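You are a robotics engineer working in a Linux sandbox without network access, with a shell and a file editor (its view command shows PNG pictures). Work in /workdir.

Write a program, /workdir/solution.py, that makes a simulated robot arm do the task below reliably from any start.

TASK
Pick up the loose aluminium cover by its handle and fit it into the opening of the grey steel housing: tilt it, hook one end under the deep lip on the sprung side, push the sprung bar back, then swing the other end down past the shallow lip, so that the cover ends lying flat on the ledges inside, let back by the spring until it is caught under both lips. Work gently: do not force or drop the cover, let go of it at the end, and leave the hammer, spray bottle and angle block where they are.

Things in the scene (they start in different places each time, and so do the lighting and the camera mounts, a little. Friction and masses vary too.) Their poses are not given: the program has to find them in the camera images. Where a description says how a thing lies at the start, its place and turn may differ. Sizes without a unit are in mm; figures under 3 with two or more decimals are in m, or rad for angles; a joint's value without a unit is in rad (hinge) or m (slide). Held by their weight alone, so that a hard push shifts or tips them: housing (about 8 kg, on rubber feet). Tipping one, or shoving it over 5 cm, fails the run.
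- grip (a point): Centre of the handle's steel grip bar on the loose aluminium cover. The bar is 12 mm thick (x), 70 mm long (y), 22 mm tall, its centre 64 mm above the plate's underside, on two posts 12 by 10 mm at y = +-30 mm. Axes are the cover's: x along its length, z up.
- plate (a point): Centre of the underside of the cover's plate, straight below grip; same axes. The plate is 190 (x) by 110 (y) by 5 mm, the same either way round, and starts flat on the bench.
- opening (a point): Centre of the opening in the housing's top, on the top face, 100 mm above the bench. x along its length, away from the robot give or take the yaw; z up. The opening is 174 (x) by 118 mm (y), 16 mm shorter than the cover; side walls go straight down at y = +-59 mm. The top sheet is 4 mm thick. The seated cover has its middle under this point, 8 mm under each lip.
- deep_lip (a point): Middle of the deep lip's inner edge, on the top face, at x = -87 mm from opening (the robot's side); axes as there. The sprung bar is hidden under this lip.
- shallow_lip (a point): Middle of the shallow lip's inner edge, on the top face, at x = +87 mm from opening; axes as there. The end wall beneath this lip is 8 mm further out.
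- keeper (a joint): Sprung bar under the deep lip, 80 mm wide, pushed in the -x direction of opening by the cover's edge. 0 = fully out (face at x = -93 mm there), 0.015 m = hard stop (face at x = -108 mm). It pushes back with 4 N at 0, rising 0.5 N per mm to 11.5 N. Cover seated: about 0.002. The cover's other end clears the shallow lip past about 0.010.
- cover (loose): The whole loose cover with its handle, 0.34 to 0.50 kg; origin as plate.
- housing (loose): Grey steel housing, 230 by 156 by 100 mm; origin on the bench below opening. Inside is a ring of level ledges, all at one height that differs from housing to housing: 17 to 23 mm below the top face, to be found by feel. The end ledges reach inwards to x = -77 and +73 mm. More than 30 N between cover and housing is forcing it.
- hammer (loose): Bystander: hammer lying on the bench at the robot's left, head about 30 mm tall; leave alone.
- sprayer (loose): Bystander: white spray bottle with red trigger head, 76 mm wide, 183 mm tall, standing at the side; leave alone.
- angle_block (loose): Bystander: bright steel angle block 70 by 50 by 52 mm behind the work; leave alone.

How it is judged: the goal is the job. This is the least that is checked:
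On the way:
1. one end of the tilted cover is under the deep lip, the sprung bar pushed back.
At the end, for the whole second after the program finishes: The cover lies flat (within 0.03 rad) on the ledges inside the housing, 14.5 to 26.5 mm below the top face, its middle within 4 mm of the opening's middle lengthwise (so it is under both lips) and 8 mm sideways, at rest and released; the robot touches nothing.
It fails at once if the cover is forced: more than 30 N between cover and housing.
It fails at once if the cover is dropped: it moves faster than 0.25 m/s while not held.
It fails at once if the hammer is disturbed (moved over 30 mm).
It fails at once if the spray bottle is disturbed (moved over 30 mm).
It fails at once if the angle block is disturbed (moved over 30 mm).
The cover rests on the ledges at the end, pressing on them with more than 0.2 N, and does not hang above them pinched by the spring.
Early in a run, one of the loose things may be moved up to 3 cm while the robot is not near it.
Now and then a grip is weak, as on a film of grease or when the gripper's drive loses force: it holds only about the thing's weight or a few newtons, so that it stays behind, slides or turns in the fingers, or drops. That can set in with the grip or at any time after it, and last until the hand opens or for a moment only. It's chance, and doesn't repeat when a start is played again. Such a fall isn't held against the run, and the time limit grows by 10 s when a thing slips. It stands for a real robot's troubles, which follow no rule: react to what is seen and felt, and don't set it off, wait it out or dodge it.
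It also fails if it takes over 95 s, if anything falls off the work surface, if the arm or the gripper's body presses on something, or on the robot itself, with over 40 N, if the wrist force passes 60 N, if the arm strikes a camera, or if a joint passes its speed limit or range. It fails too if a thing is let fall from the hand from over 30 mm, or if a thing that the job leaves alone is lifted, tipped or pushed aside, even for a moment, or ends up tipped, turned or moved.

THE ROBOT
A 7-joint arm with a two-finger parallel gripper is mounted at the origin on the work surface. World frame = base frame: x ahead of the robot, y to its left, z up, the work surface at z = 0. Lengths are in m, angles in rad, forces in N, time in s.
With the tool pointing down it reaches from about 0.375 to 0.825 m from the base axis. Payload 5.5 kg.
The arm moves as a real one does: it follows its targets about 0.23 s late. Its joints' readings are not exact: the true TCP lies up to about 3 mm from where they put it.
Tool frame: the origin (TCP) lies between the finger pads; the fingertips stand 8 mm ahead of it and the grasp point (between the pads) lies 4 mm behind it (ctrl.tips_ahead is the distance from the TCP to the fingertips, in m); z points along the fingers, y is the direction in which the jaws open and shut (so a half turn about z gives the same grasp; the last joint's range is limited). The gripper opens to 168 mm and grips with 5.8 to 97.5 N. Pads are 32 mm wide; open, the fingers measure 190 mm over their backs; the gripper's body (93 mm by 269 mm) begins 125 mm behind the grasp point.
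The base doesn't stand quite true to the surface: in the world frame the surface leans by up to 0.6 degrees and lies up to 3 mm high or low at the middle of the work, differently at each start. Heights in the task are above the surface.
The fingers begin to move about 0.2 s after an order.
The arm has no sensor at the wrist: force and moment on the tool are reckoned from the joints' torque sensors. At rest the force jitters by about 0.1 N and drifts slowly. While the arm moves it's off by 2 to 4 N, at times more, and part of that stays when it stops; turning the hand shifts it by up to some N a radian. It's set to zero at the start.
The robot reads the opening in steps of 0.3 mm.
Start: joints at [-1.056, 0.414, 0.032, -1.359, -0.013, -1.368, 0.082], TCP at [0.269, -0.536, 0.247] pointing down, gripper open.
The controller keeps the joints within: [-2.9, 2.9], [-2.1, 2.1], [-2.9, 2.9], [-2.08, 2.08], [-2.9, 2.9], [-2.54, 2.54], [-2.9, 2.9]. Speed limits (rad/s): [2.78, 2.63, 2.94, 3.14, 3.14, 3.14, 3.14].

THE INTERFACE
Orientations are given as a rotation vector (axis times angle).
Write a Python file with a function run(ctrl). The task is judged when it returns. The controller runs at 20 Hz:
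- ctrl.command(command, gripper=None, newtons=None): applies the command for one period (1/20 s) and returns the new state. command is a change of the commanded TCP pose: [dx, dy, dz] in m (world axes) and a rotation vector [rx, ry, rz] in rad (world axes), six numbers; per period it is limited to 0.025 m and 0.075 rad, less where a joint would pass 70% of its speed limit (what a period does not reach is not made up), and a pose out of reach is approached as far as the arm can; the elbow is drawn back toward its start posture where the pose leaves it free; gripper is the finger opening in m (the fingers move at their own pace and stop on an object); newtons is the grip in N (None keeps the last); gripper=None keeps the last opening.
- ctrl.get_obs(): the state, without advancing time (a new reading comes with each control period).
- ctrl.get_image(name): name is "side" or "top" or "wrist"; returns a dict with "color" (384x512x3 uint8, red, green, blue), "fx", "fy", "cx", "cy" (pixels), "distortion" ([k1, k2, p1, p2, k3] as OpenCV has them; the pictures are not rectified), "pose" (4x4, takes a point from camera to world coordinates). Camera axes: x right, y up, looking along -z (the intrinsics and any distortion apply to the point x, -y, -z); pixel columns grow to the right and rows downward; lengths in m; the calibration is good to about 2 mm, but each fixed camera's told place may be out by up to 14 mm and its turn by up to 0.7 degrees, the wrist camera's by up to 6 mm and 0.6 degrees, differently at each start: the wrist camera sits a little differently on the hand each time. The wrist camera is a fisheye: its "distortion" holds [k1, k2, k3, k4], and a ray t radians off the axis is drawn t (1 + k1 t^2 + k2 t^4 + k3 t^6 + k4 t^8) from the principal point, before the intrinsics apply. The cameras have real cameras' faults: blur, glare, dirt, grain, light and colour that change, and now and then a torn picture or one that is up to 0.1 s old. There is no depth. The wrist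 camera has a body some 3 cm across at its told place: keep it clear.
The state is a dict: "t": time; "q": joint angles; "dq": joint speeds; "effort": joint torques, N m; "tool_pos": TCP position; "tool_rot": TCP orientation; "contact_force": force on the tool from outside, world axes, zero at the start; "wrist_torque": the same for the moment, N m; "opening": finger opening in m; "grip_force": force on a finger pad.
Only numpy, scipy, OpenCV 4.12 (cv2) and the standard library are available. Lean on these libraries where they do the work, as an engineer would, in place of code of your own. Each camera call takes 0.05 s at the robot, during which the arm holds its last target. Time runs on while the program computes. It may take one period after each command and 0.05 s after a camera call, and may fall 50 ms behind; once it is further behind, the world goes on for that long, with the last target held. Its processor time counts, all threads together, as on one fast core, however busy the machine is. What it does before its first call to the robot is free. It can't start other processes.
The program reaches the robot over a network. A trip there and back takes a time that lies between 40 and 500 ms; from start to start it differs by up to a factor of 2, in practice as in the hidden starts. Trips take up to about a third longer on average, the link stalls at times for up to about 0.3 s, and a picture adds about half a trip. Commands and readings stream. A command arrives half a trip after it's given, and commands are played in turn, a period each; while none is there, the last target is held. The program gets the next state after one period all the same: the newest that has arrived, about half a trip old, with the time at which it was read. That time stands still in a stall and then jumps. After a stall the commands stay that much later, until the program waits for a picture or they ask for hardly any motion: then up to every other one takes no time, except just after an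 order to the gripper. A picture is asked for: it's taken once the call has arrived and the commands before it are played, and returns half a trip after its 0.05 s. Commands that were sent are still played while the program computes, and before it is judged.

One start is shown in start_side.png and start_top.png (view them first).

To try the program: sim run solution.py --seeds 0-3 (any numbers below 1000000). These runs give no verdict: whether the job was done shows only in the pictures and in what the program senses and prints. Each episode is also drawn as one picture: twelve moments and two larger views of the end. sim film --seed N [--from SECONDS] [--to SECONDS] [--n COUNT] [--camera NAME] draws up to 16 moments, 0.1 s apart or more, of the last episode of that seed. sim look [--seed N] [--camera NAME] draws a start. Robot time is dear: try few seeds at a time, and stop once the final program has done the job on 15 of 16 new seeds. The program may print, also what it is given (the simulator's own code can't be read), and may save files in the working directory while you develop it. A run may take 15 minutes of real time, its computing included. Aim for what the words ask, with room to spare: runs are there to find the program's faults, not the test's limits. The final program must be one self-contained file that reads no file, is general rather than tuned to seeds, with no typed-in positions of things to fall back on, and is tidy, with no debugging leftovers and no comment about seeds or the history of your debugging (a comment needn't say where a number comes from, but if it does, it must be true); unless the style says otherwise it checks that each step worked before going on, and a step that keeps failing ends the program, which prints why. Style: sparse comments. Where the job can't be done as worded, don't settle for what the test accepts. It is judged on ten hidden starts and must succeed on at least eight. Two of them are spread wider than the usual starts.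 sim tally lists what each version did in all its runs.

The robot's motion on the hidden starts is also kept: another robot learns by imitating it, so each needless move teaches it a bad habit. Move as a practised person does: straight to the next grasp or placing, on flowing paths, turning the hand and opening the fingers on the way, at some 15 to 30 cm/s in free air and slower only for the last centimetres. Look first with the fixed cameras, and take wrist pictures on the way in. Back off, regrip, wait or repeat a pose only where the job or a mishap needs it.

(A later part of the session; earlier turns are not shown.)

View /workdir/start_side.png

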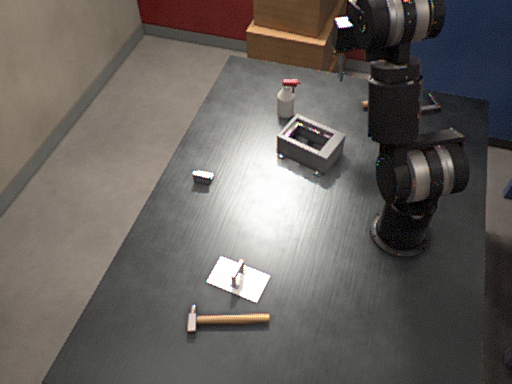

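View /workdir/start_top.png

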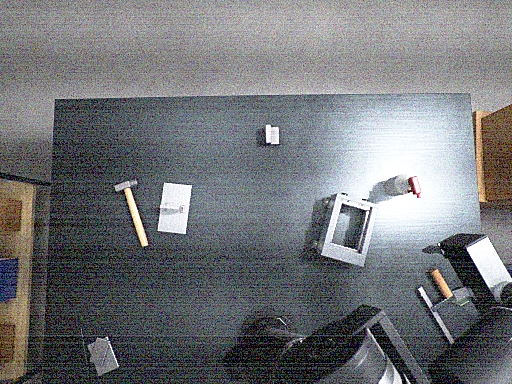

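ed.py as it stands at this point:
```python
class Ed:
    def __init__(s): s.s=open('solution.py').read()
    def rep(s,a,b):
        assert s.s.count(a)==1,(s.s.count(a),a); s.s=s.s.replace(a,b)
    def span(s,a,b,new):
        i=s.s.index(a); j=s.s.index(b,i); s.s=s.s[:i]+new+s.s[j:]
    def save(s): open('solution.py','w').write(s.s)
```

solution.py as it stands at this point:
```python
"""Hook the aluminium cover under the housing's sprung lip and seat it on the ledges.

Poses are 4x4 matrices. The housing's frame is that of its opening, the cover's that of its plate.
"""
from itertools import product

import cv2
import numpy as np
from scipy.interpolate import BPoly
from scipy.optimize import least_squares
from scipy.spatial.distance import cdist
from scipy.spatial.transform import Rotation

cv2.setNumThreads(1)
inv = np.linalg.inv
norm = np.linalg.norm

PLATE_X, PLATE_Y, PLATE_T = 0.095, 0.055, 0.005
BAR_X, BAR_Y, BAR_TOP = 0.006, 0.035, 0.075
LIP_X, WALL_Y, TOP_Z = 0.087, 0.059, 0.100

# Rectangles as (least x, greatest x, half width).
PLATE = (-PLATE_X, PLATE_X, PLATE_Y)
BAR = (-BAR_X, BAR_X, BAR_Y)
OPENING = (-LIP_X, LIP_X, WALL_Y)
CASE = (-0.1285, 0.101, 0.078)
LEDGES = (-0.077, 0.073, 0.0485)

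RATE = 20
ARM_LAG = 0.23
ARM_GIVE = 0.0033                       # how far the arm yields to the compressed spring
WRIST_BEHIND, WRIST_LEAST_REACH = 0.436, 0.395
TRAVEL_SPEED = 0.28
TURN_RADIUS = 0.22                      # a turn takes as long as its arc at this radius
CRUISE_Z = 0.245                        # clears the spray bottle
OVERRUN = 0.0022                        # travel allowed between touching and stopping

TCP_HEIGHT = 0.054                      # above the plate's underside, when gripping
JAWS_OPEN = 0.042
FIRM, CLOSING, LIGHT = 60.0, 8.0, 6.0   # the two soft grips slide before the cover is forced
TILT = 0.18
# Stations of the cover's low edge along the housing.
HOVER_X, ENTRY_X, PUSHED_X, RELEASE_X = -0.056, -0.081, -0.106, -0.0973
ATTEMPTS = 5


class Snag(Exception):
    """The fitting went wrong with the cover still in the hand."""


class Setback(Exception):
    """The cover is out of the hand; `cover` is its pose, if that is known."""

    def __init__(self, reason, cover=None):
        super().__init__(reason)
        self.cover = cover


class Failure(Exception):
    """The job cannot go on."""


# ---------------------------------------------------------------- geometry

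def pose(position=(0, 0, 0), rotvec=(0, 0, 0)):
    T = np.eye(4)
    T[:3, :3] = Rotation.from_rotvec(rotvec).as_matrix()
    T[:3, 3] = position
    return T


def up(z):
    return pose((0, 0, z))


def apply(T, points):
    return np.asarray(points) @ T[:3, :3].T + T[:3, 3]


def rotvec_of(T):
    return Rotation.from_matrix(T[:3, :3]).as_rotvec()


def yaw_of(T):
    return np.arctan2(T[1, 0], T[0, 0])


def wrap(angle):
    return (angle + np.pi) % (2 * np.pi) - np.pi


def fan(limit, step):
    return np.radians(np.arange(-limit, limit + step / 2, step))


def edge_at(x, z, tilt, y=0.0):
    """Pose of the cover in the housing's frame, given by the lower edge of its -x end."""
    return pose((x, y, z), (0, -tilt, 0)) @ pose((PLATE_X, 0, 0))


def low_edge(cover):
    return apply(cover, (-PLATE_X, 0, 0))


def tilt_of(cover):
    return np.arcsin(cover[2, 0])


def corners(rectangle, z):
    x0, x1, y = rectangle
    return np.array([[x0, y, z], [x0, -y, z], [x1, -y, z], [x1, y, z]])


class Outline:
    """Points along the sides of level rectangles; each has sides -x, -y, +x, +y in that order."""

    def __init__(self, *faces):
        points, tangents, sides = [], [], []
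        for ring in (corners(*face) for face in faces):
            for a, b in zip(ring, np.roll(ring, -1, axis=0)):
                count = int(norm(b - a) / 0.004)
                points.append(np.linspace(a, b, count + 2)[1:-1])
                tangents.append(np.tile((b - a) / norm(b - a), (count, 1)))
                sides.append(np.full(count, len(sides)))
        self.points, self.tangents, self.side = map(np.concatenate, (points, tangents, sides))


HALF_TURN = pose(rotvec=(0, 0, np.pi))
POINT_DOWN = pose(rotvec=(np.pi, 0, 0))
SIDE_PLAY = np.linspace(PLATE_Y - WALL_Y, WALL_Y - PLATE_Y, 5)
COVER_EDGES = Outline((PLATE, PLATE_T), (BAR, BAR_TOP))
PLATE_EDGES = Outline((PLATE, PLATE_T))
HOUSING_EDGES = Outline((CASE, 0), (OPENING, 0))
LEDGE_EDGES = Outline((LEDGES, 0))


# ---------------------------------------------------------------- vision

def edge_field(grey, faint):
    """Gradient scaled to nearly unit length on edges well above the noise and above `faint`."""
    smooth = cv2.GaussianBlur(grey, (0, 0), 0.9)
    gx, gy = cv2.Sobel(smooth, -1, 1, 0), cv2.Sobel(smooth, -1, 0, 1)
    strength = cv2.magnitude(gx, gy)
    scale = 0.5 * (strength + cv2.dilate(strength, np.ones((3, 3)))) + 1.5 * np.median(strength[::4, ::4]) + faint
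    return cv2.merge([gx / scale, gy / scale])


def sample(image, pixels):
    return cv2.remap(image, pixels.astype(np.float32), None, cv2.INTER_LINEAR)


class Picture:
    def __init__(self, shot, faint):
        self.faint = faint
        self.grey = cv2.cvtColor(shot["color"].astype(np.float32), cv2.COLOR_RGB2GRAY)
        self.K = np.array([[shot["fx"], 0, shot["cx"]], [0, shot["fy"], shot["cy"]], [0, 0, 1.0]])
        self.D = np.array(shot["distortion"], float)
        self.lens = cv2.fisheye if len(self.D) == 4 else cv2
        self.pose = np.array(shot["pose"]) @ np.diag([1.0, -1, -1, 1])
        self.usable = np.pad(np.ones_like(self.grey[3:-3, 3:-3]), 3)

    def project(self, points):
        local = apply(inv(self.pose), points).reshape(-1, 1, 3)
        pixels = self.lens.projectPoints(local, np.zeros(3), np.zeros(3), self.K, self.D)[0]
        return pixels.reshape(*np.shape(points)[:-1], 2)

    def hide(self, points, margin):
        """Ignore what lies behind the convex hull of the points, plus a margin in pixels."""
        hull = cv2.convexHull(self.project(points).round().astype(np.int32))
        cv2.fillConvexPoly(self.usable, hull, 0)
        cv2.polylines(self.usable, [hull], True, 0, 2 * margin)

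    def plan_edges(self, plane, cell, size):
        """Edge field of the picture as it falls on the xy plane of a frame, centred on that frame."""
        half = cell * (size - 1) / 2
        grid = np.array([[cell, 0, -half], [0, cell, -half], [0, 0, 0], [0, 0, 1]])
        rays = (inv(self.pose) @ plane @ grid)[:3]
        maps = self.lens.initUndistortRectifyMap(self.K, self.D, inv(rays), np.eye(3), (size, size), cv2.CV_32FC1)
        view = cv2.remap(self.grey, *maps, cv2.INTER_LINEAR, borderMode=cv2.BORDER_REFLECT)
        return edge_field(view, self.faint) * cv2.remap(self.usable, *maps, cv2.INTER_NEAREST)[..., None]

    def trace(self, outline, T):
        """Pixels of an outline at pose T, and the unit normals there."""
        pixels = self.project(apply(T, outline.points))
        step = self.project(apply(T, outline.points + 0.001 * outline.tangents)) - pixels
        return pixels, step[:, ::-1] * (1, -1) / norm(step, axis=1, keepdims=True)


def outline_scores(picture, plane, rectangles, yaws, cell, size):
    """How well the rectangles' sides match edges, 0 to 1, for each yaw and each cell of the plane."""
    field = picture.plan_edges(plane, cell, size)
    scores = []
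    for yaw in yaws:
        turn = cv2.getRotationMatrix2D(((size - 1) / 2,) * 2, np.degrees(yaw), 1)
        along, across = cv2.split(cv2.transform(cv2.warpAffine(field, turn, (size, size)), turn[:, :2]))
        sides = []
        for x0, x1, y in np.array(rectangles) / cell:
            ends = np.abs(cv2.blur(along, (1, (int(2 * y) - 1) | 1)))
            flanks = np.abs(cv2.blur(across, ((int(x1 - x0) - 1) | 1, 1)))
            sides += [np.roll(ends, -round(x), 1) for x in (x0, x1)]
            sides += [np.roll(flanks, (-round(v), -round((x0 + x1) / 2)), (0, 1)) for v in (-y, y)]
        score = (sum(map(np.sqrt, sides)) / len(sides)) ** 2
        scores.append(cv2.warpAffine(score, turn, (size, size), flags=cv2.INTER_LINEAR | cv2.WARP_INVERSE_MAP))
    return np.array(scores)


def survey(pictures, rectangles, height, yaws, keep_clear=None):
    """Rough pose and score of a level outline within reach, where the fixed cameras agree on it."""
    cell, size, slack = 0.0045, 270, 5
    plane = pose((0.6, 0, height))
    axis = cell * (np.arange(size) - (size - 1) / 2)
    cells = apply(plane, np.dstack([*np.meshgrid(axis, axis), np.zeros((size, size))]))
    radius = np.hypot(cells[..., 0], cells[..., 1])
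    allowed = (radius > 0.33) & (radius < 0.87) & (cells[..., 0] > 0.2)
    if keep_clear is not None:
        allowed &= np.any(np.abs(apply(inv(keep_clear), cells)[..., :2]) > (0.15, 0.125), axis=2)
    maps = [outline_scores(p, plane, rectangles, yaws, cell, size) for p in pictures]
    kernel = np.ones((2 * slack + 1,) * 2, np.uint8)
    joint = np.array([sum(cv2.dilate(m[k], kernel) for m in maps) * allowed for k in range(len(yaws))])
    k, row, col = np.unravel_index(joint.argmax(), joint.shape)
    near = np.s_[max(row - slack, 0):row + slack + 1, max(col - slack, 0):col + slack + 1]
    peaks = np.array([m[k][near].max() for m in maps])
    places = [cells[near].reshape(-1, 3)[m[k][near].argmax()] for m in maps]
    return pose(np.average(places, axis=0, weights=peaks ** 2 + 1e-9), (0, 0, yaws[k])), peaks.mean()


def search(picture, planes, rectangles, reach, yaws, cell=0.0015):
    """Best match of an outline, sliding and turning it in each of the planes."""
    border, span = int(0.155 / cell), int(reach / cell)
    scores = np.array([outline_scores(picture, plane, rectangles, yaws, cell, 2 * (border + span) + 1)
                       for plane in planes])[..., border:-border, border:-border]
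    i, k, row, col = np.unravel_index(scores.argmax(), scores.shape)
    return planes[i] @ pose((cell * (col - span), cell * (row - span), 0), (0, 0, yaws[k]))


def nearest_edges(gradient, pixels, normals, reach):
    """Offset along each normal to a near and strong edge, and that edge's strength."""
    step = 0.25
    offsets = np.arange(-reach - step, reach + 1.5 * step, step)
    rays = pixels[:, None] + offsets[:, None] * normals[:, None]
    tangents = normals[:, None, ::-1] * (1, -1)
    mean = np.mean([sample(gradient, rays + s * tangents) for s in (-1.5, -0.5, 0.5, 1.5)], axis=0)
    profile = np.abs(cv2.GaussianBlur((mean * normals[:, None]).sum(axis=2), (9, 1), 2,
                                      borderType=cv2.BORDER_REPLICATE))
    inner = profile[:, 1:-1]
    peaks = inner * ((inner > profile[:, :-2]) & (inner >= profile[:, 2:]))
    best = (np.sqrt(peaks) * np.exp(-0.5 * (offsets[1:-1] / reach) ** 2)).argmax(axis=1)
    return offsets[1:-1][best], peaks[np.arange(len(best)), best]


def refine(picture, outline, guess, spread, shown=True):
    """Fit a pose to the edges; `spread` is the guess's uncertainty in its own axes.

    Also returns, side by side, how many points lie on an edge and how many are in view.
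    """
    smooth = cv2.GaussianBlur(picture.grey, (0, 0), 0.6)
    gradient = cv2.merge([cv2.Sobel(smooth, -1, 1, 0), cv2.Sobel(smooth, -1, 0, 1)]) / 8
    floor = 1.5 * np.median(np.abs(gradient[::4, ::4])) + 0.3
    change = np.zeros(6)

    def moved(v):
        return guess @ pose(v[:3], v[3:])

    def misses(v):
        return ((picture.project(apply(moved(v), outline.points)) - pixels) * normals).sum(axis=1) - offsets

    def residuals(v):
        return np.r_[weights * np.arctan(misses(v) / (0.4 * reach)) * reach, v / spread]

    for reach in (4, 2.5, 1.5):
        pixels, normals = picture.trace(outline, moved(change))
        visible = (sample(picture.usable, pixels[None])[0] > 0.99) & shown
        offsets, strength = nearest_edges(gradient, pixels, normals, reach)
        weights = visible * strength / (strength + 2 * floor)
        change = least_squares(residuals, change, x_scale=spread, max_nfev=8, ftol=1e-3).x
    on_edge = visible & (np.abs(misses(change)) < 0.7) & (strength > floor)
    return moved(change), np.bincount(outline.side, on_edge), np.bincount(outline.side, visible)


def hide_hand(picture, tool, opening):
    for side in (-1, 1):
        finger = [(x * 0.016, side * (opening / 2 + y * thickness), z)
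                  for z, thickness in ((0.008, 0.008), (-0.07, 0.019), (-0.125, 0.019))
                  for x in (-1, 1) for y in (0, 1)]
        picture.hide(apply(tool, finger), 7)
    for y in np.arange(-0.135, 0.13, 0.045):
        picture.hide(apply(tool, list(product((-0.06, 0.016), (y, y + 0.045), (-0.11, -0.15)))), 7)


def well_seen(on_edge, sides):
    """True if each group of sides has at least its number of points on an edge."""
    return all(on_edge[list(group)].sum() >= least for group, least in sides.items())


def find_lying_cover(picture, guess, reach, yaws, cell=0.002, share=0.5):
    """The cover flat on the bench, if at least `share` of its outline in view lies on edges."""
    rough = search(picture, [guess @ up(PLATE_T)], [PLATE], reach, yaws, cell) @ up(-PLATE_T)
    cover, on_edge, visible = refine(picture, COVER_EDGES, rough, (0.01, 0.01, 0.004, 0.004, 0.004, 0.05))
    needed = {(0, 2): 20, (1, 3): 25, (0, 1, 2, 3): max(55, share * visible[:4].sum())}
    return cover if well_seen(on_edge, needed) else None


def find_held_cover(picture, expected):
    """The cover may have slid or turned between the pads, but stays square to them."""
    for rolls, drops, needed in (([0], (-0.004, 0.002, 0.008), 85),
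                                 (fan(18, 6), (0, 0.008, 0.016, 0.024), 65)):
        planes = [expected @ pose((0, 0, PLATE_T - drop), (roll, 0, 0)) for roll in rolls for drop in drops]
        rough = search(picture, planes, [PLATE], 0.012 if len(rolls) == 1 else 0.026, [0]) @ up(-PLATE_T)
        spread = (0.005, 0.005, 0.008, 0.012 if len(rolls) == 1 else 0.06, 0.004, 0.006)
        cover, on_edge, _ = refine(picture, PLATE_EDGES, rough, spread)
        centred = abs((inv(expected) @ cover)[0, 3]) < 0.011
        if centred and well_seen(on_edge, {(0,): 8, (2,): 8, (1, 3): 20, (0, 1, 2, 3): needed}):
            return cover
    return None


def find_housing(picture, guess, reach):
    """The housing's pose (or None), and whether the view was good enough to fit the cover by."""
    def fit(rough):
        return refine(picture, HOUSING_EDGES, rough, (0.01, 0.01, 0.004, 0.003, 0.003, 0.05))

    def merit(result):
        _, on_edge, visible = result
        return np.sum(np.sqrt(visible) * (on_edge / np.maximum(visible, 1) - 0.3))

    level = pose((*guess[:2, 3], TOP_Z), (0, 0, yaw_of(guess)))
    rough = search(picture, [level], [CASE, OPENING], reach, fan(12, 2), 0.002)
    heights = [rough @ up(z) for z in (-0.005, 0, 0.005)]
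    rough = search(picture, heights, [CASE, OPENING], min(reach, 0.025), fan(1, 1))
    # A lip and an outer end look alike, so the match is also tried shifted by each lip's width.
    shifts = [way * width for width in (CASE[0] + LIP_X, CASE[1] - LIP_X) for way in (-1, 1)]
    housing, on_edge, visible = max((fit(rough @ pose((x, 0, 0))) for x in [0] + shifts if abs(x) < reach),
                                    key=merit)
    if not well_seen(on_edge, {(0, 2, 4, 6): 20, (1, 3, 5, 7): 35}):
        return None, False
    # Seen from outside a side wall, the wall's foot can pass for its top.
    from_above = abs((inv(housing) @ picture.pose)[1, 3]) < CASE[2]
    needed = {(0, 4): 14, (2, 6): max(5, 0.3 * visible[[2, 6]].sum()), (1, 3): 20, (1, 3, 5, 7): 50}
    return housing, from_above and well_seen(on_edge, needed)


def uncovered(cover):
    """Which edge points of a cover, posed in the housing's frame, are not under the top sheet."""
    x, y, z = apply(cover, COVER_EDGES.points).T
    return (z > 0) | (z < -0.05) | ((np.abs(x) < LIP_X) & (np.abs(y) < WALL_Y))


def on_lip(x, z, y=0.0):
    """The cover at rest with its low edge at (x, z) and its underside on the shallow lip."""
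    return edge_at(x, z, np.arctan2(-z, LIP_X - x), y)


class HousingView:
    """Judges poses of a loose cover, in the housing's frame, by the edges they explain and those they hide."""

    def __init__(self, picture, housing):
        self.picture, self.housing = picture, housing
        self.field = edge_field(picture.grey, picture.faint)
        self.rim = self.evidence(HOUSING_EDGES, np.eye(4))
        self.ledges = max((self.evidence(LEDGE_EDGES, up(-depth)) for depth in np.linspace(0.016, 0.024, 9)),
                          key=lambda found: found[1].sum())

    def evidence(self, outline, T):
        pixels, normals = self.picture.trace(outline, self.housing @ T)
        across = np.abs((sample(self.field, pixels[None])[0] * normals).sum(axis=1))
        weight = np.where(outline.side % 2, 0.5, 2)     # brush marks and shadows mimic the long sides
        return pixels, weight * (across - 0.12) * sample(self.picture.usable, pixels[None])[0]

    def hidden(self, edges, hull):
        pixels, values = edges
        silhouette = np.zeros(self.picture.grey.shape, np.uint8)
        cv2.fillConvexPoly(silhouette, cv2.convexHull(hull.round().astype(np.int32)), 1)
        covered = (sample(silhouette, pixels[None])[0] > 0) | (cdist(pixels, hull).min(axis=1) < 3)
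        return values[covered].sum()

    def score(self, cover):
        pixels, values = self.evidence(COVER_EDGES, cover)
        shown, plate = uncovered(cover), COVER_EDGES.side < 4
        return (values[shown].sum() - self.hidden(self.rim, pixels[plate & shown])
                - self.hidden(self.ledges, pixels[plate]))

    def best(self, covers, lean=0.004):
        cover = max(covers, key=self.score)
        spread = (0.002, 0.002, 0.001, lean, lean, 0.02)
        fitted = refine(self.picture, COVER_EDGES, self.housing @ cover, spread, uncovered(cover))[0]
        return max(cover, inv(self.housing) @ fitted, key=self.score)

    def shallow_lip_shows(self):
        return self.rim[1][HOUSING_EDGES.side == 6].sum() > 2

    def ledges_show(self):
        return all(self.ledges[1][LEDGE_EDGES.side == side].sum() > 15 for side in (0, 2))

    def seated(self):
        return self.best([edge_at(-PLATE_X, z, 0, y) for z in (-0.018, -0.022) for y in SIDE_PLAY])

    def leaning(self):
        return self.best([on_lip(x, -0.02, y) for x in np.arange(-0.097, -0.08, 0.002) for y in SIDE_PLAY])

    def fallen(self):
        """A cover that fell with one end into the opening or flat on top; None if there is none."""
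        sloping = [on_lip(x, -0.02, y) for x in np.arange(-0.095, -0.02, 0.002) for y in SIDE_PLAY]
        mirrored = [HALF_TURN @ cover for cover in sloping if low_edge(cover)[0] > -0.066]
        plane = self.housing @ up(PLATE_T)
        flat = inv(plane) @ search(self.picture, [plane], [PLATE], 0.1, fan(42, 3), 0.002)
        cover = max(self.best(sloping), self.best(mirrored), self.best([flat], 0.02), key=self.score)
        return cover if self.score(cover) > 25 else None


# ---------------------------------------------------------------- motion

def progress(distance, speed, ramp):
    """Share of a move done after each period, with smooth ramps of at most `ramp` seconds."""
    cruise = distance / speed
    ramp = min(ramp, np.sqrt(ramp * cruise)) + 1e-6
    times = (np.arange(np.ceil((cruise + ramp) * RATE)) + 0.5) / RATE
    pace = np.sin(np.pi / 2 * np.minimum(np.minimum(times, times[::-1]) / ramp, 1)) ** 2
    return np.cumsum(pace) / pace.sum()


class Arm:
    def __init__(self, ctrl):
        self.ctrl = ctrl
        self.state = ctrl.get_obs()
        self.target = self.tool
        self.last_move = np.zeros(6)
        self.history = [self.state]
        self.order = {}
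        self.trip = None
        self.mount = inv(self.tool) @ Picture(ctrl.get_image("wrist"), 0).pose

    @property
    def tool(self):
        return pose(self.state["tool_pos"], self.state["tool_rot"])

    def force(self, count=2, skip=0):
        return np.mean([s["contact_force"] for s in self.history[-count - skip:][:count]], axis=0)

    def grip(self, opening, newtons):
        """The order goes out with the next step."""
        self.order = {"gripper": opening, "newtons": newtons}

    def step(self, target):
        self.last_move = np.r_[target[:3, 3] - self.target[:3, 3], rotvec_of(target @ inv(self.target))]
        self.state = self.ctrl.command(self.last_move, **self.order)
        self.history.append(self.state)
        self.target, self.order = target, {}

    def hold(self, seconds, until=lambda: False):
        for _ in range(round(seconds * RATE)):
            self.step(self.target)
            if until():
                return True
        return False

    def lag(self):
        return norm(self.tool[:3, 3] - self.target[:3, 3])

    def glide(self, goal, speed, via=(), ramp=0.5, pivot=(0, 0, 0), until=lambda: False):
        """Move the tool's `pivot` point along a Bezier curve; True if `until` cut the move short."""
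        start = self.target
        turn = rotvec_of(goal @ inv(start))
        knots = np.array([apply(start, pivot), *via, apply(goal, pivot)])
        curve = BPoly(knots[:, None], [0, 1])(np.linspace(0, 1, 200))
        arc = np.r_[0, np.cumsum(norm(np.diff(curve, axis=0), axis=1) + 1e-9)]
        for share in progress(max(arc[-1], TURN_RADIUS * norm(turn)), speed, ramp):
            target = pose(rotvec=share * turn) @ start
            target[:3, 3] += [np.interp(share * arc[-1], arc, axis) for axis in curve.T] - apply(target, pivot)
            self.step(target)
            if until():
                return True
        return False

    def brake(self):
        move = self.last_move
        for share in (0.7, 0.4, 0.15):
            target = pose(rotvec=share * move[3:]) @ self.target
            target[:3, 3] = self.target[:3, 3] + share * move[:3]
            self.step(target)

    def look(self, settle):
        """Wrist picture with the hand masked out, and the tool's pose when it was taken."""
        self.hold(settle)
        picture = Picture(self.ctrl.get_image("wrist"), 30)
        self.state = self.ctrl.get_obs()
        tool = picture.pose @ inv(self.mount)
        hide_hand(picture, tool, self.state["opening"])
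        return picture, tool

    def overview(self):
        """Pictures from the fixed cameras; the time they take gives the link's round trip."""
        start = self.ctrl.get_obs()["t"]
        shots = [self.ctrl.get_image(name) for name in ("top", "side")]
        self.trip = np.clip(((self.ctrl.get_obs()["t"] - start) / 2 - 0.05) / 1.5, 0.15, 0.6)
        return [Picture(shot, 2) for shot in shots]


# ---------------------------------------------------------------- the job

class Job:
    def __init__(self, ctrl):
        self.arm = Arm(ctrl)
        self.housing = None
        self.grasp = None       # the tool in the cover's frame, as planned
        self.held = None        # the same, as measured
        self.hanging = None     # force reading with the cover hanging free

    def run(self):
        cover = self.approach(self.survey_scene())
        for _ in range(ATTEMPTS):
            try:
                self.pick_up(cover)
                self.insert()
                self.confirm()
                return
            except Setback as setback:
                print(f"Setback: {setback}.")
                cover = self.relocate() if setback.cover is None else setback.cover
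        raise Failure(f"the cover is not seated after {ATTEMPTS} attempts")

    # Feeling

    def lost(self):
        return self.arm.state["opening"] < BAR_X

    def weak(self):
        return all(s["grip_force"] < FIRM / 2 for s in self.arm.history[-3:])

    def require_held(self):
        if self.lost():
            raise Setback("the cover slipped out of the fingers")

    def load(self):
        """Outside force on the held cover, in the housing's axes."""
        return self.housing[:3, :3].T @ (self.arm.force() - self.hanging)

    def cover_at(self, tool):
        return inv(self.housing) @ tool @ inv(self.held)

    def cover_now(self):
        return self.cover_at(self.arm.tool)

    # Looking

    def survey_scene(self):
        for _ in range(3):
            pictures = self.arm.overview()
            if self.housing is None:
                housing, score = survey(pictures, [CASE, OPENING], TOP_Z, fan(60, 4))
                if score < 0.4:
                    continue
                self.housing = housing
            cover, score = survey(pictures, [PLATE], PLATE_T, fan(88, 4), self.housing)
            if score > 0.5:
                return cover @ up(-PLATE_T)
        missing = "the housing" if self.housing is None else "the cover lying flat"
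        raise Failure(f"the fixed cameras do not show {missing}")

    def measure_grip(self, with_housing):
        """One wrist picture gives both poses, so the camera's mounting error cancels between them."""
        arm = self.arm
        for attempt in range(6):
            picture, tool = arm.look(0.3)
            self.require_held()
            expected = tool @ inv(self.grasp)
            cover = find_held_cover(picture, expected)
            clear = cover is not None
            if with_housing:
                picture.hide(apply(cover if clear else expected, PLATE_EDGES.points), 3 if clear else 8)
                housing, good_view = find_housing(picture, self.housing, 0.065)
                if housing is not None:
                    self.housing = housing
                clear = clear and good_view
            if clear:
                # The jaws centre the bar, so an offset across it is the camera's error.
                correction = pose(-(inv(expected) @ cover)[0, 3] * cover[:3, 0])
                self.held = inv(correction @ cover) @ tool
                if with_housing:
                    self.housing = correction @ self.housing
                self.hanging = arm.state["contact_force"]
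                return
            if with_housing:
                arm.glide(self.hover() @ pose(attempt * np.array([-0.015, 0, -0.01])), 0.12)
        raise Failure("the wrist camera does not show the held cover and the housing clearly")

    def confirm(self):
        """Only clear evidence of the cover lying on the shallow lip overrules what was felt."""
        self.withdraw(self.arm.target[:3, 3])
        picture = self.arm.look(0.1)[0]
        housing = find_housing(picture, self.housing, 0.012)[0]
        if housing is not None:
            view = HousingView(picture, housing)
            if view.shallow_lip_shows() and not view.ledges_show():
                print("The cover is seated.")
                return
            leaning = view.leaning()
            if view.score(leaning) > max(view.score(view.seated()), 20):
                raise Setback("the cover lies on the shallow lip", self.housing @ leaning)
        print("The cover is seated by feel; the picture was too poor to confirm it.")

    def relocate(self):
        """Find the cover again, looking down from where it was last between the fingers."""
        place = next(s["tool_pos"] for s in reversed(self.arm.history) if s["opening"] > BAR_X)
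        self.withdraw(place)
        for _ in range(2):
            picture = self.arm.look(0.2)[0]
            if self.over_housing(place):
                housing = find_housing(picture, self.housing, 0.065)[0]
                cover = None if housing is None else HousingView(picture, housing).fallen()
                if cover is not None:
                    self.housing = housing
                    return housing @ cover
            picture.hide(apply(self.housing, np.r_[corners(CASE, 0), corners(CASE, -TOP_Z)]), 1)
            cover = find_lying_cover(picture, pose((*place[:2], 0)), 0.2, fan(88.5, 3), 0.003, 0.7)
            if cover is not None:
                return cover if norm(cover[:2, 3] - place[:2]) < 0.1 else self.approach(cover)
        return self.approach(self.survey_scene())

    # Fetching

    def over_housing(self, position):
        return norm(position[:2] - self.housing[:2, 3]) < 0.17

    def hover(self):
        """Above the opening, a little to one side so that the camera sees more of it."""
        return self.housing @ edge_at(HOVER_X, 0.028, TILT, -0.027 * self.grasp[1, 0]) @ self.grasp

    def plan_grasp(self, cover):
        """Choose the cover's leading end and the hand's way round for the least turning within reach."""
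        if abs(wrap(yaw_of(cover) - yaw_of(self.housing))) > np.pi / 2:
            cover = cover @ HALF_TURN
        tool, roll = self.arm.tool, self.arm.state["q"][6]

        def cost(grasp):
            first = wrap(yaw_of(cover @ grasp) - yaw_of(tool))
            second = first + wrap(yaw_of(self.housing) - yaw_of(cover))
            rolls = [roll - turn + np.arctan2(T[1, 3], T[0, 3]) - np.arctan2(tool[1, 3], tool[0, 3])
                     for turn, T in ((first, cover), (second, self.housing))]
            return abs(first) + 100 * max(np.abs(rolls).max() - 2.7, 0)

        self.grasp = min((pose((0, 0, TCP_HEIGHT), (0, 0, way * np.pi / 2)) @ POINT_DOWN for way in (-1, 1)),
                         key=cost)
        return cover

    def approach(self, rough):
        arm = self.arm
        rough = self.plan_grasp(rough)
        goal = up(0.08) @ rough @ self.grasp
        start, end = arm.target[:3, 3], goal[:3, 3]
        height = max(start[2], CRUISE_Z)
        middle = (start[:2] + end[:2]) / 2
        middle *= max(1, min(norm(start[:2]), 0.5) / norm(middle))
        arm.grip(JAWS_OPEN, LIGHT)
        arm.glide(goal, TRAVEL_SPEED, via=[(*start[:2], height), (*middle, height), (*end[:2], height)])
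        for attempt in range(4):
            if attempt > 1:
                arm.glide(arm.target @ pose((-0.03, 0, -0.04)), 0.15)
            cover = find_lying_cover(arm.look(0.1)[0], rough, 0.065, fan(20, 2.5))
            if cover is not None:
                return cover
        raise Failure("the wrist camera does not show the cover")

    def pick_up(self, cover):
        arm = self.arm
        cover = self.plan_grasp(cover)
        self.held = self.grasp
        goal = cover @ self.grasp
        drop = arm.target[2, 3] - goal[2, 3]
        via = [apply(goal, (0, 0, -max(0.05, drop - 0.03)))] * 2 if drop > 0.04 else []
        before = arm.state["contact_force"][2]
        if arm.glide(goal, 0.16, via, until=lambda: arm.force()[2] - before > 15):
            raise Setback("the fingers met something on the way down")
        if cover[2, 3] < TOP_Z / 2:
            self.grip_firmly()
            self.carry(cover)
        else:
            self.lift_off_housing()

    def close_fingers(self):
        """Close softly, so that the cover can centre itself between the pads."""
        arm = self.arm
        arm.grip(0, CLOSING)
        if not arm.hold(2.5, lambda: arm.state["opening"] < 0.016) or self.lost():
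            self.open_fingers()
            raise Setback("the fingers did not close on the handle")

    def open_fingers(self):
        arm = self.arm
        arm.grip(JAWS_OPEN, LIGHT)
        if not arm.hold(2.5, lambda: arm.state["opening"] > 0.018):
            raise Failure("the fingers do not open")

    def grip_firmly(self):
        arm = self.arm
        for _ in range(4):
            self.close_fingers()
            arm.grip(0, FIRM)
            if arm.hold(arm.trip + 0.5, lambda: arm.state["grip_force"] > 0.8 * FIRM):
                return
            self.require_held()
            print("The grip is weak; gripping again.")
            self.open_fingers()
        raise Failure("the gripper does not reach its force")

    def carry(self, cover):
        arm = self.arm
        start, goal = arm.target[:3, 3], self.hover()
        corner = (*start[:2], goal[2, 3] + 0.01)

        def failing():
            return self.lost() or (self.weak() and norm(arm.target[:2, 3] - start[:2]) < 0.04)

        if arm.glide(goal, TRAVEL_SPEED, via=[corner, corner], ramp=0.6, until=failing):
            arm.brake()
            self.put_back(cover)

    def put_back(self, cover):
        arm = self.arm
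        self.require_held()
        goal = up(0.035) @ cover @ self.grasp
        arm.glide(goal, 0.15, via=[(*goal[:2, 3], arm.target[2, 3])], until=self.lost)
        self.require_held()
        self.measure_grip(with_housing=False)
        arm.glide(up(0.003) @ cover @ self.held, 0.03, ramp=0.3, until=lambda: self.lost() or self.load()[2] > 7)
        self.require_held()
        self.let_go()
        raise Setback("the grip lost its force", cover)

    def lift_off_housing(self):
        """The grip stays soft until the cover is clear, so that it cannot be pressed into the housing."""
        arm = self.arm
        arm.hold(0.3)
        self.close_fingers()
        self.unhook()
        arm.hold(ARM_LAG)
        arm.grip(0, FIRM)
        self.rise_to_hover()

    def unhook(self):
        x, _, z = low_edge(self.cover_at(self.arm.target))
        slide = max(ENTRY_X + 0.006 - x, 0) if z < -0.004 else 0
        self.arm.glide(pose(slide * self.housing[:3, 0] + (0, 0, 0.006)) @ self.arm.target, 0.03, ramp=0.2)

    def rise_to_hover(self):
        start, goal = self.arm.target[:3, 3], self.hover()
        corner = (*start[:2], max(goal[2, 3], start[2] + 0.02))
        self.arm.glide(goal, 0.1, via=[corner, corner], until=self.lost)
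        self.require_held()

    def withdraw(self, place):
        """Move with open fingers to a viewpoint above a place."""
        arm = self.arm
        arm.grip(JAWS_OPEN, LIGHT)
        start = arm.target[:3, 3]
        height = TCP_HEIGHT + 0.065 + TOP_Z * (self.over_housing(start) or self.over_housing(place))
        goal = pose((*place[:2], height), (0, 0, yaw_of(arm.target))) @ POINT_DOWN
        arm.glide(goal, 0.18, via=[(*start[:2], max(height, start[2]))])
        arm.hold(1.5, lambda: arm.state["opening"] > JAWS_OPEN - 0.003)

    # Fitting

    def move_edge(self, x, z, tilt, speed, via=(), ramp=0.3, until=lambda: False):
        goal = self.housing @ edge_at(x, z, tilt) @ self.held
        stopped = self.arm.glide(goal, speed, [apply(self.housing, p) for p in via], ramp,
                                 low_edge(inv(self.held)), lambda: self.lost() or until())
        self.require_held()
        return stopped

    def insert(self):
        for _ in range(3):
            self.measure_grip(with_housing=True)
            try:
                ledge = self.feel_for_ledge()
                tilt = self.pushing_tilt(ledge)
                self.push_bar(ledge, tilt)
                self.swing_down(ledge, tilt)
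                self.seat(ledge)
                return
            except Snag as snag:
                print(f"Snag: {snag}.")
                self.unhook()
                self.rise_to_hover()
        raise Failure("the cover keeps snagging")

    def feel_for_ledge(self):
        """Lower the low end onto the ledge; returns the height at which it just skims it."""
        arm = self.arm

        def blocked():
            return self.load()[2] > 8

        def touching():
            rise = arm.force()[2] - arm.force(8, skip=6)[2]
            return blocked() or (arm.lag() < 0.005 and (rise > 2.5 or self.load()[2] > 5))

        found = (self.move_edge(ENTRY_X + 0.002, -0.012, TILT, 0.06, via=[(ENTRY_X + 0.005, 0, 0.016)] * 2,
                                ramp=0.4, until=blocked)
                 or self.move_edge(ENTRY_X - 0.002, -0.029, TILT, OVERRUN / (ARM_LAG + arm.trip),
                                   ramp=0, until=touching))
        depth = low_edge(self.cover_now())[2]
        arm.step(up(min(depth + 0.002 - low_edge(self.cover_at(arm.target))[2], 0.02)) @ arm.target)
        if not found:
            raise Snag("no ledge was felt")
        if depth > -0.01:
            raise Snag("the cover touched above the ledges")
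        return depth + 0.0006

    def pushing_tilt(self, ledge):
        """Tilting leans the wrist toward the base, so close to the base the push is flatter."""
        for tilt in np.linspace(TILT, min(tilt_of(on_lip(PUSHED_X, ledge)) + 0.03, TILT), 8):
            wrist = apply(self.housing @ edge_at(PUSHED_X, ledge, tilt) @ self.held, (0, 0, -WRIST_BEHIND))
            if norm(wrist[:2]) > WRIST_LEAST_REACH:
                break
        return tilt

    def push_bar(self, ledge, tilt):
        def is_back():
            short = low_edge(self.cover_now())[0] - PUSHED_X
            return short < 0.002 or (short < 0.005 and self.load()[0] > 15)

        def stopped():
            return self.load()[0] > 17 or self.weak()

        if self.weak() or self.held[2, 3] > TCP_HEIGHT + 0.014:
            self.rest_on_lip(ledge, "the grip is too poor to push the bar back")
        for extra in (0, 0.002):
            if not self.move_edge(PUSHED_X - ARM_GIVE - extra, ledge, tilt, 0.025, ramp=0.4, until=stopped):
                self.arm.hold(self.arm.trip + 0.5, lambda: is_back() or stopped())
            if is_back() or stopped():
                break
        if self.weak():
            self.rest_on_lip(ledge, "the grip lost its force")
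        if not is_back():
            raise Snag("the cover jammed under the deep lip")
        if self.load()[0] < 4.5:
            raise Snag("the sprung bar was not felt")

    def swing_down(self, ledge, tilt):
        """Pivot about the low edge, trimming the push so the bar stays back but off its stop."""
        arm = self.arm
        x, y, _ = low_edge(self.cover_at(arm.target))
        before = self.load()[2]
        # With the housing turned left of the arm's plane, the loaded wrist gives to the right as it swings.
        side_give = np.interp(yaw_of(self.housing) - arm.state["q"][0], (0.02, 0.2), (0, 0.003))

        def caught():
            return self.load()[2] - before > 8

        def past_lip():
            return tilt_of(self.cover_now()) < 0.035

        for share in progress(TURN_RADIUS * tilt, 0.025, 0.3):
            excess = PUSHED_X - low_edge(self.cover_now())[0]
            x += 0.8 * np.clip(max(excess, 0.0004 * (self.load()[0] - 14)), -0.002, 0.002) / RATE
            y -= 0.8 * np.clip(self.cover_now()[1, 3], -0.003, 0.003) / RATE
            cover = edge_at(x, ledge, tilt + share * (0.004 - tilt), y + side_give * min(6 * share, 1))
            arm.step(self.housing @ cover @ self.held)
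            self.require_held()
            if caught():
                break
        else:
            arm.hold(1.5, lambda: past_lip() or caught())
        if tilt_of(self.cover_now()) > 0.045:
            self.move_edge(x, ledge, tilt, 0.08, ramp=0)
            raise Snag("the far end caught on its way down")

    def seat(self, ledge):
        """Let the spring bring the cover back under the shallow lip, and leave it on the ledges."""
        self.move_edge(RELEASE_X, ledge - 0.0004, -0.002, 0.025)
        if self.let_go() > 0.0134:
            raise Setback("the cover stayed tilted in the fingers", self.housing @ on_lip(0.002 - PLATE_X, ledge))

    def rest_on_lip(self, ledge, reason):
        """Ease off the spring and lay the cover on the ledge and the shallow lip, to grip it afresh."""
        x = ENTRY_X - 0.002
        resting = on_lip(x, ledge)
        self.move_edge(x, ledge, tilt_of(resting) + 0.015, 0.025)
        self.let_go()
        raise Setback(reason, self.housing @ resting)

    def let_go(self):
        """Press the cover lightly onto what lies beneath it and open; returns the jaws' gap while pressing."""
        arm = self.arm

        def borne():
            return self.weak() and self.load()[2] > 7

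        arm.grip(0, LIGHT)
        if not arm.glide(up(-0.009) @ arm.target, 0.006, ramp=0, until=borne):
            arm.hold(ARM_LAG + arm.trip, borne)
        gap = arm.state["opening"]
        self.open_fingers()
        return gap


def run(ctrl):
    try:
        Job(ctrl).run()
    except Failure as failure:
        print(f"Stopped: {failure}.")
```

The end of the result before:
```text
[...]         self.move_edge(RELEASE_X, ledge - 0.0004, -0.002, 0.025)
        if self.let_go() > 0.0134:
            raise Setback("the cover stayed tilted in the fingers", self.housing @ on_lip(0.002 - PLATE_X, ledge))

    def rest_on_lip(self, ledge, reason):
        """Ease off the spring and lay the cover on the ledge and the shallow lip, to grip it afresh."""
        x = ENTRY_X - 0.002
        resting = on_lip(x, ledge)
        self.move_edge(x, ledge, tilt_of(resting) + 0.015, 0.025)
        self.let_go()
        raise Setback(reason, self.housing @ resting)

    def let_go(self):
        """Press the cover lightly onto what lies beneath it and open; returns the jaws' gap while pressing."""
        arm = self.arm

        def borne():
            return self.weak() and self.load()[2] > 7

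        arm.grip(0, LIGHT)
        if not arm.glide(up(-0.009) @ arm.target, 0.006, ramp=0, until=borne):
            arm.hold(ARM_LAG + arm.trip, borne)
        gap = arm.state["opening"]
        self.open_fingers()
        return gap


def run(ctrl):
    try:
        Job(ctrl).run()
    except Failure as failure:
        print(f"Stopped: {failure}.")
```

```bash
cd /workdir; python3 - <<'E'
from ed import *
e=Ed()
e.rep("def plan_grasp(self, cover):","def plan_grasp(self, cover, roll_limit):"); e.rep("max() - 2.7, 0)","max() - roll_limit, 0)")
e.rep("self.plan_grasp(rough)","self.plan_grasp(rough, roll_limit=2.7)"); e.rep("self.plan_grasp(cover)","self.plan_grasp(cover, roll_limit=2.86)")
e.rep('''        via = [apply(goal''','''        if norm(rotvec_of(goal @ inv(arm.target))) > 0.5:
            arm.glide(up(max(drop, 0.06)) @ goal, TRAVEL_SPEED)
        via = [apply(goal''')
e.rep("Also returns, side by side, how","Also returns, for each side, how")
e.span("    for rolls, drops, needed in","        centred =",'''    hardly_moved = ([0], (-0.004, 0.002, 0.008), 0.012, 0.012, 85)
    slipped = (fan(18, 6), (0, 0.008, 0.016, 0.024), 0.026, 0.06, 65)
    for rolls, drops, reach, roll_spread, needed in (hardly_moved, slipped):
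        planes = [expected @ pose((0, 0, PLATE_T - drop), (roll, 0, 0)) for roll in rolls for drop in drops]
        rough = search(picture, planes, [PLATE], reach, [0]) @ up(-PLATE_T)
        cover, on_edge, _ = refine(picture, PLATE_EDGES, rough, (0.005, 0.005, 0.008, roll_spread, 0.004, 0.006))
''')
e.save()
E
sim run solution.py --seeds 100-107 | sed 's/(forces smoothed.*limit)//'
```

```text
seed 100: ran (24.55 s, 0.57 s of it while the program computed)
  peaks : {'wrist_N': 13.73, 'joint_speed': 0.23}
  printed:
    The cover is seated.
seed 101: ran (21.67 s, 0.56 s of it while the program computed)
  peaks : {'wrist_N': 24.52, 'joint_speed': 0.34}
  printed:
    The cover is seated.
seed 102: ran (23.99 s, 0.57 s of it while the program computed)
  peaks : {'wrist_N': 16.86, 'joint_speed': 0.24}
  printed:
    The cover is seated.
seed 103: ran (22.0 s, 0.51 s of it while the program computed)
  peaks : {'wrist_N': 16.17, 'joint_speed': 0.36}
  printed:
    The cover is seated.
seed 104: ran (25.26 s, 0.57 s of it while the program computed)
  peaks : {'wrist_N': 11.69, 'joint_speed': 0.26}
  printed:
    The cover is seated.
seed 105: ran (25.18 s, 0.62 s of it while the program computed)
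  peaks : {'wrist_N': 12.18, 'joint_speed': 0.26}
  printed:
    The cover is seated.
seed 106: ran (23.47 s, 0.52 s of it while the program computed)
  peaks : {'wrist_N': 12.32, 'joint_speed': 0.25}
  printed:
    The cover is seated.
seed 107: ran (21.37 s, 0.51 s of it while the program computed)
  peaks : {'wrist_N': 18.48, 'joint_speed': 0.21}
  printed:
    The cover is seated.
seed 100 drawn, picture: /workdir/pics/film_65_100.png
seed 101 drawn, picture: /workdir/pics/film_65_101.png
seed 102 drawn, picture: /workdir/pics/film_65_102.png
seed 103 drawn, picture: /workdir/pics/film_65_103.png
seed 104 drawn, picture: /workdir/pics/film_65_104.png
seed 105 drawn, picture: /workdir/pics/film_65_105.png
seed 106 drawn, picture: /workdir/pics/film_65_106.png
seed 107 drawn, picture: /workdir/pics/film_65_107.png
8 run
```

```bash
cd /workdir; sim run solution.py --seeds 108-115 | sed 's/(forces smoothed.*limit)//'
```

View /workdir/pics/film_65_101.png

```text
seed 108: ran (24.52 s, 0.55 s of it while the program computed)
  peaks : {'wrist_N': 14.77, 'joint_speed': 0.19}
  printed:
    The cover is seated.
seed 109: ran (20.46 s, 0.47 s of it while the program computed)
  peaks : {'wrist_N': 19.78, 'joint_speed': 0.23}
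  printed:
    The cover is seated.
seed 110: ran (22.32 s, 0.54 s of it while the program computed)
  peaks : {'wrist_N': 19.25, 'joint_speed': 0.29}
  printed:
    The cover is seated.
seed 111: ran (23.68 s, 0.57 s of it while the program computed)
  peaks : {'wrist_N': 20.32, 'joint_speed': 0.24}
  printed:
    The cover is seated.
seed 112: ran (24.89 s, 0.59 s of it while the program computed)
  peaks : {'wrist_N': 11.51, 'joint_speed': 0.28}
  printed:
    The cover is seated.
seed 113: ran (24.14 s, 0.59 s of it while the program computed)
  peaks : {'wrist_N': 16.83, 'joint_speed': 0.24}
  printed:
    The cover is seated.
seed 114: ran (22.57 s, 0.53 s of it while the program computed)
  peaks : {'wrist_N': 20.52, 'joint_speed': 0.34}
  printed:
    The cover is seated.
seed 115: ran (21.05 s, 0.48 s of it while the program computed)
  peaks : {'wrist_N': 11.66, 'joint_speed': 0.26}
  printed:
    The cover is seated.
seed 108 drawn, picture: /workdir/pics/film_73_108.png
seed 109 drawn, picture: /workdir/pics/film_73_109.png
seed 110 drawn, picture: /workdir/pics/film_73_110.png
seed 111 drawn, picture: /workdir/pics/film_73_111.png
seed 112 drawn, picture: /workdir/pics/film_73_112.png
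seed 113 drawn, picture: /workdir/pics/film_73_113.png
seed 114 drawn, picture: /workdir/pics/film_73_114.png
seed 115 drawn, picture: /workdir/pics/film_73_115.png
8 run
```

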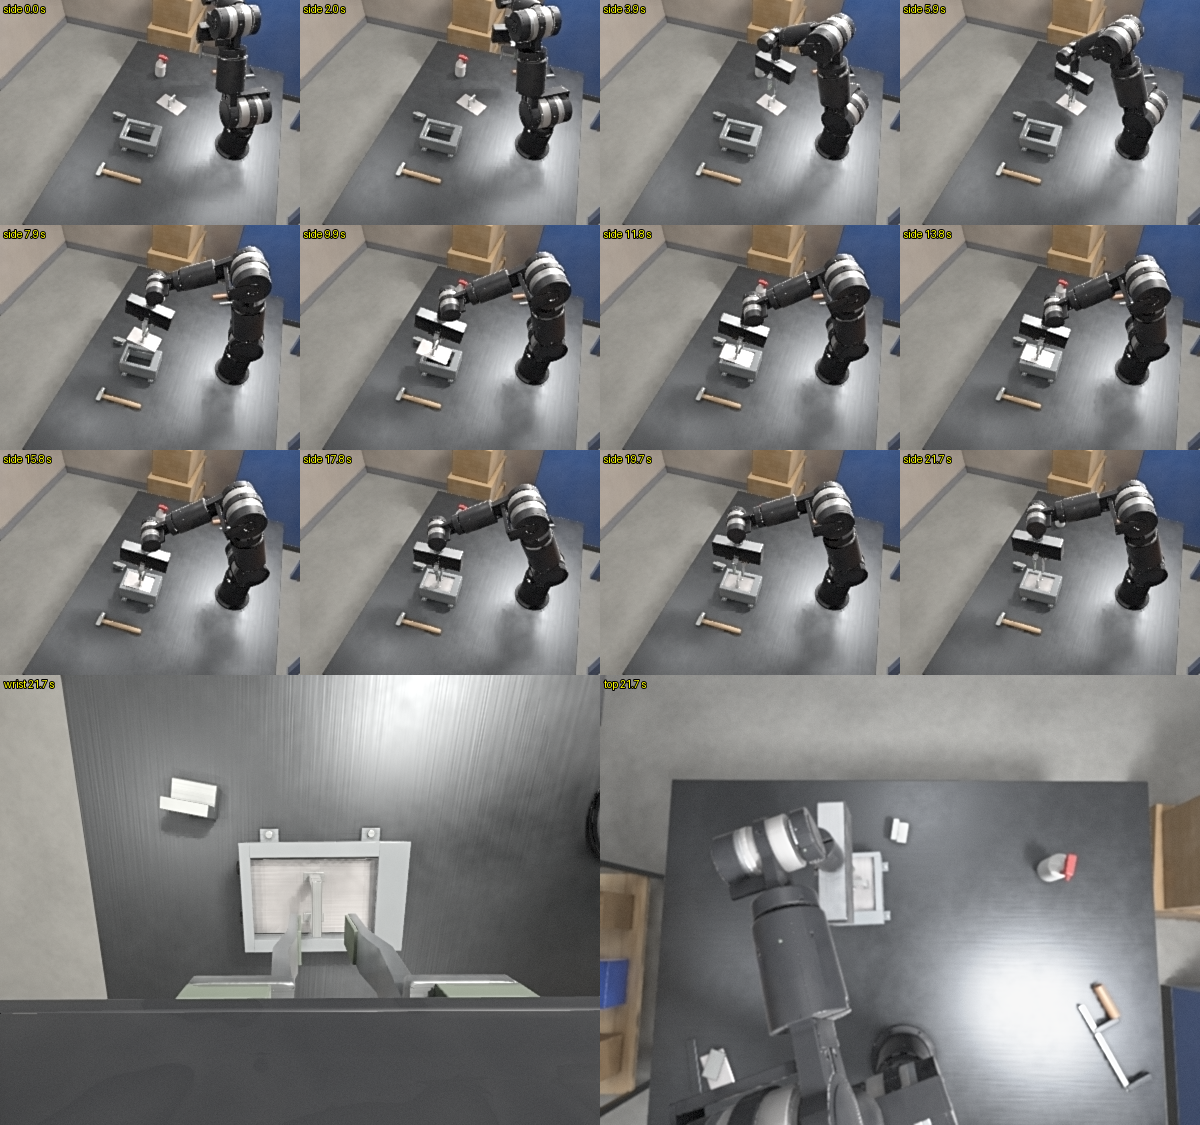

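```bash
cd /workdir; python3 -c "
import cv2,glob,numpy as np
I=[cv2.resize(cv2.imread(glob.glob('pics/film_*_%d.png'%s)[0])[810:980,210:440],None,fx=2,fy=2,interpolation=cv2.INTER_CUBIC) for s in range(100,116)]
cv2.imwrite('o.png',np.vstack([np.hstack(I[i:i+4]) for i in range(0,16,4)]))"; sim tally
```

View /workdir/o.png

```text
versions 1-13: 44 runs
version 14, dev.py: 1 runs, on seeds 26; peak wrist force 22 N, highest fall 0 mm, largest shift of a thing to be left alone 0 mm
version 15, dev.py: 1 runs, on seeds 27; peak wrist force 16 N, highest fall 34 mm, largest shift of a thing to be left alone 0 mm
version 16, dev.py: 1 runs, on seeds 28; peak wrist force 13 N, highest fall 0 mm, largest shift of a thing to be left alone 0 mm
version 17, dev.py: 1 runs, on seeds 29; peak wrist force 16 N, highest fall 0 mm, largest shift of a thing to be left alone 0 mm
version 18, dev.py: 1 runs, on seeds 30; peak wrist force 19 N, highest fall 0 mm, largest shift of a thing to be left alone 0 mm
version 19, dev.py: 2 runs, on seeds 17,30; peak wrist force 19 N, highest fall 0 mm, largest shift of a thing to be left alone 0 mm
version 20, dev.py: 1 runs, on seeds 29; peak wrist force 16 N, highest fall 0 mm, largest shift of a thing to be left alone 0 mm
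version 21, dev.py: 1 runs, on seeds 27; peak wrist force 16 N, highest fall 27 mm, largest shift of a thing to be left alone 0 mm
version 22, dev.py: 2 runs, on seeds 17,30; peak wrist force 19 N, highest fall 0 mm, largest shift of a thing to be left alone 0 mm
version 23, dev.py: 1 runs, on seeds 29; peak wrist force 16 N, highest fall 0 mm, largest shift of a thing to be left alone 0 mm
version 24, dev.py: 1 runs, on seeds 27; peak wrist force 16 N, highest fall 34 mm, largest shift of a thing to be left alone 0 mm
version 25, solution.py as it stands: 16 runs, on seeds 100-115; peak wrist force 24 N, highest fall 0 mm, largest shift of a thing to be left alone 0 mm
```

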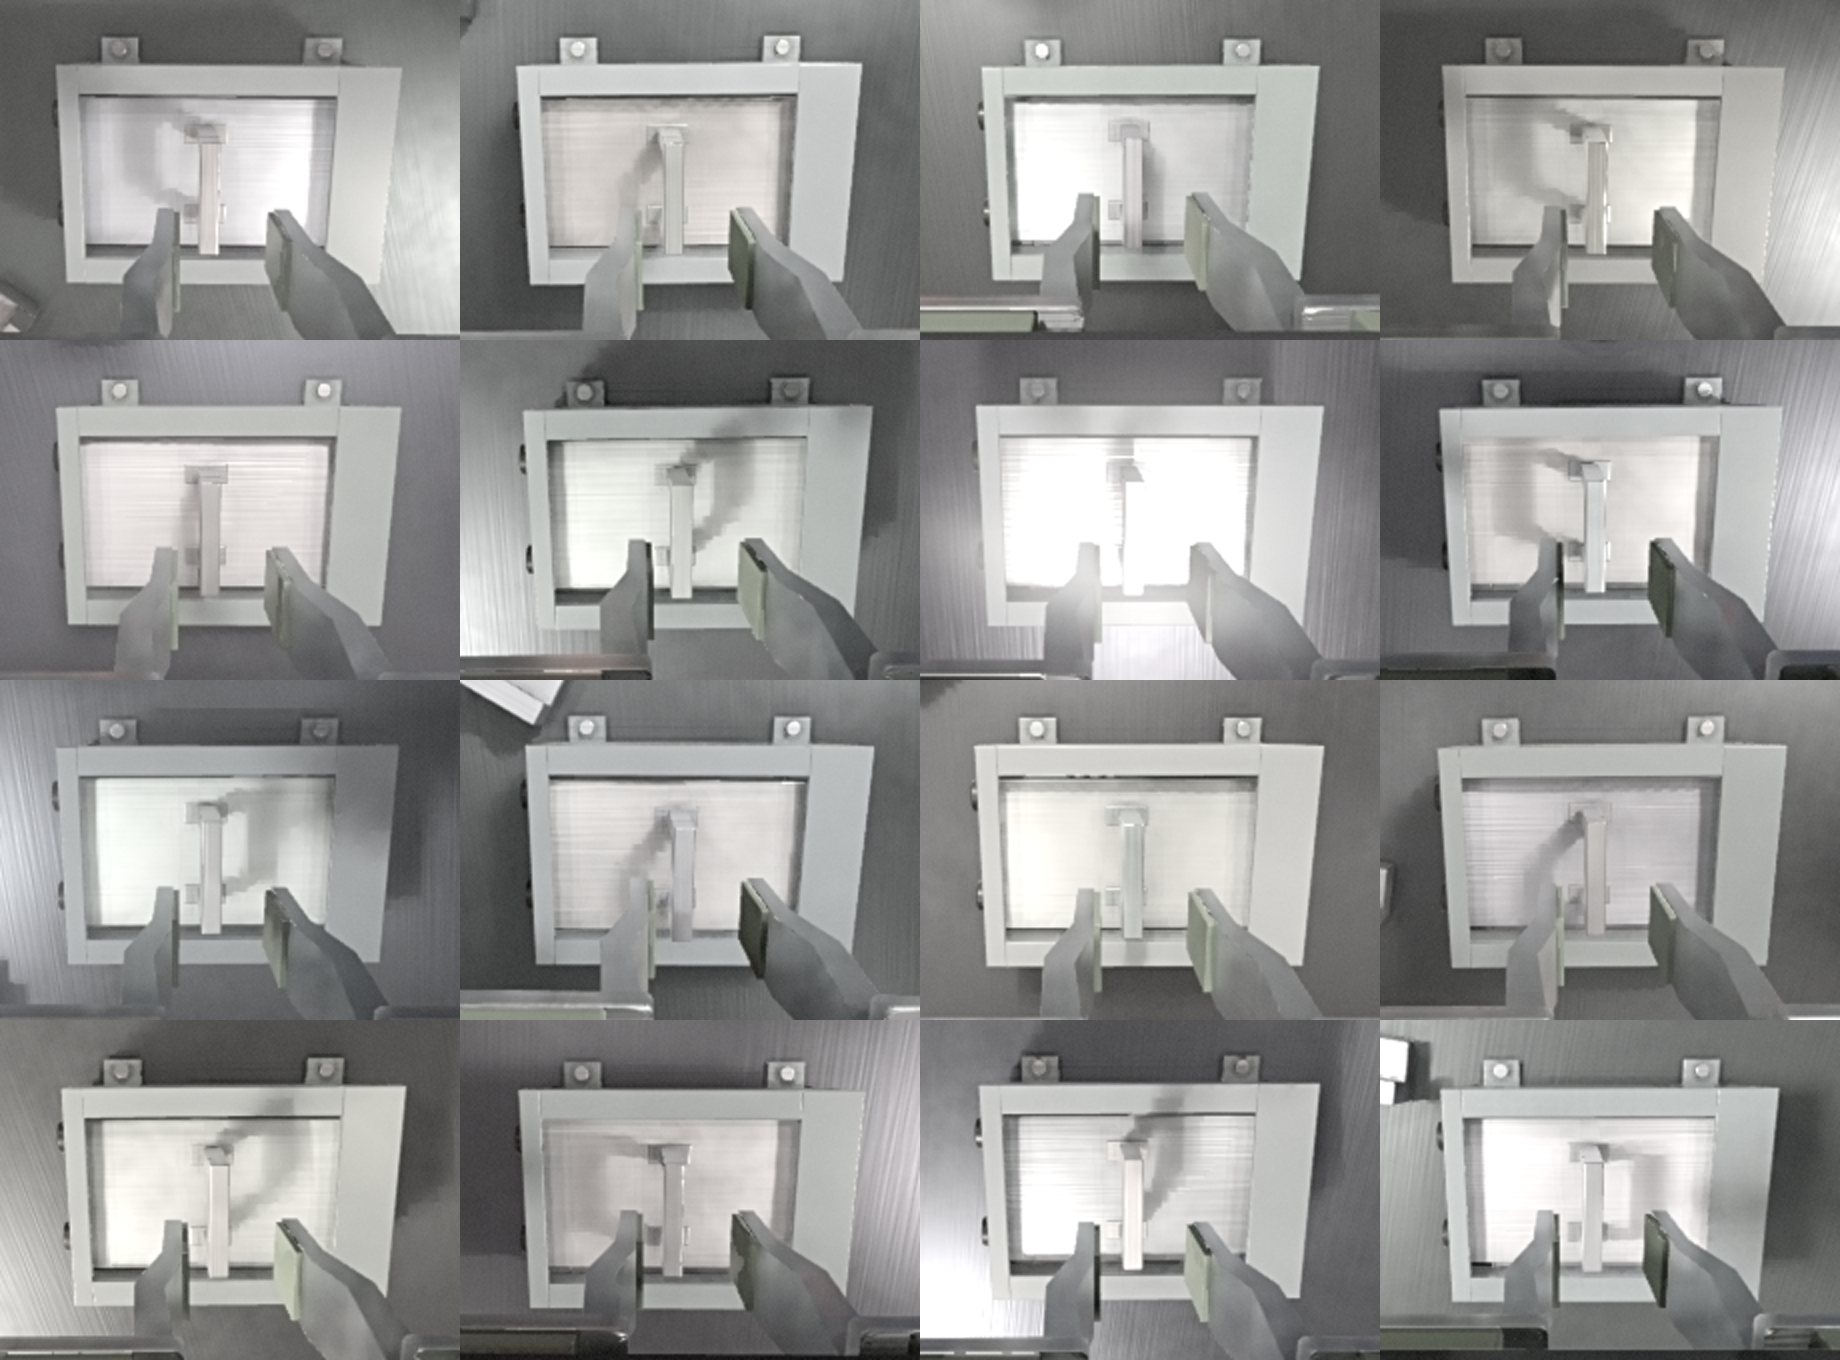

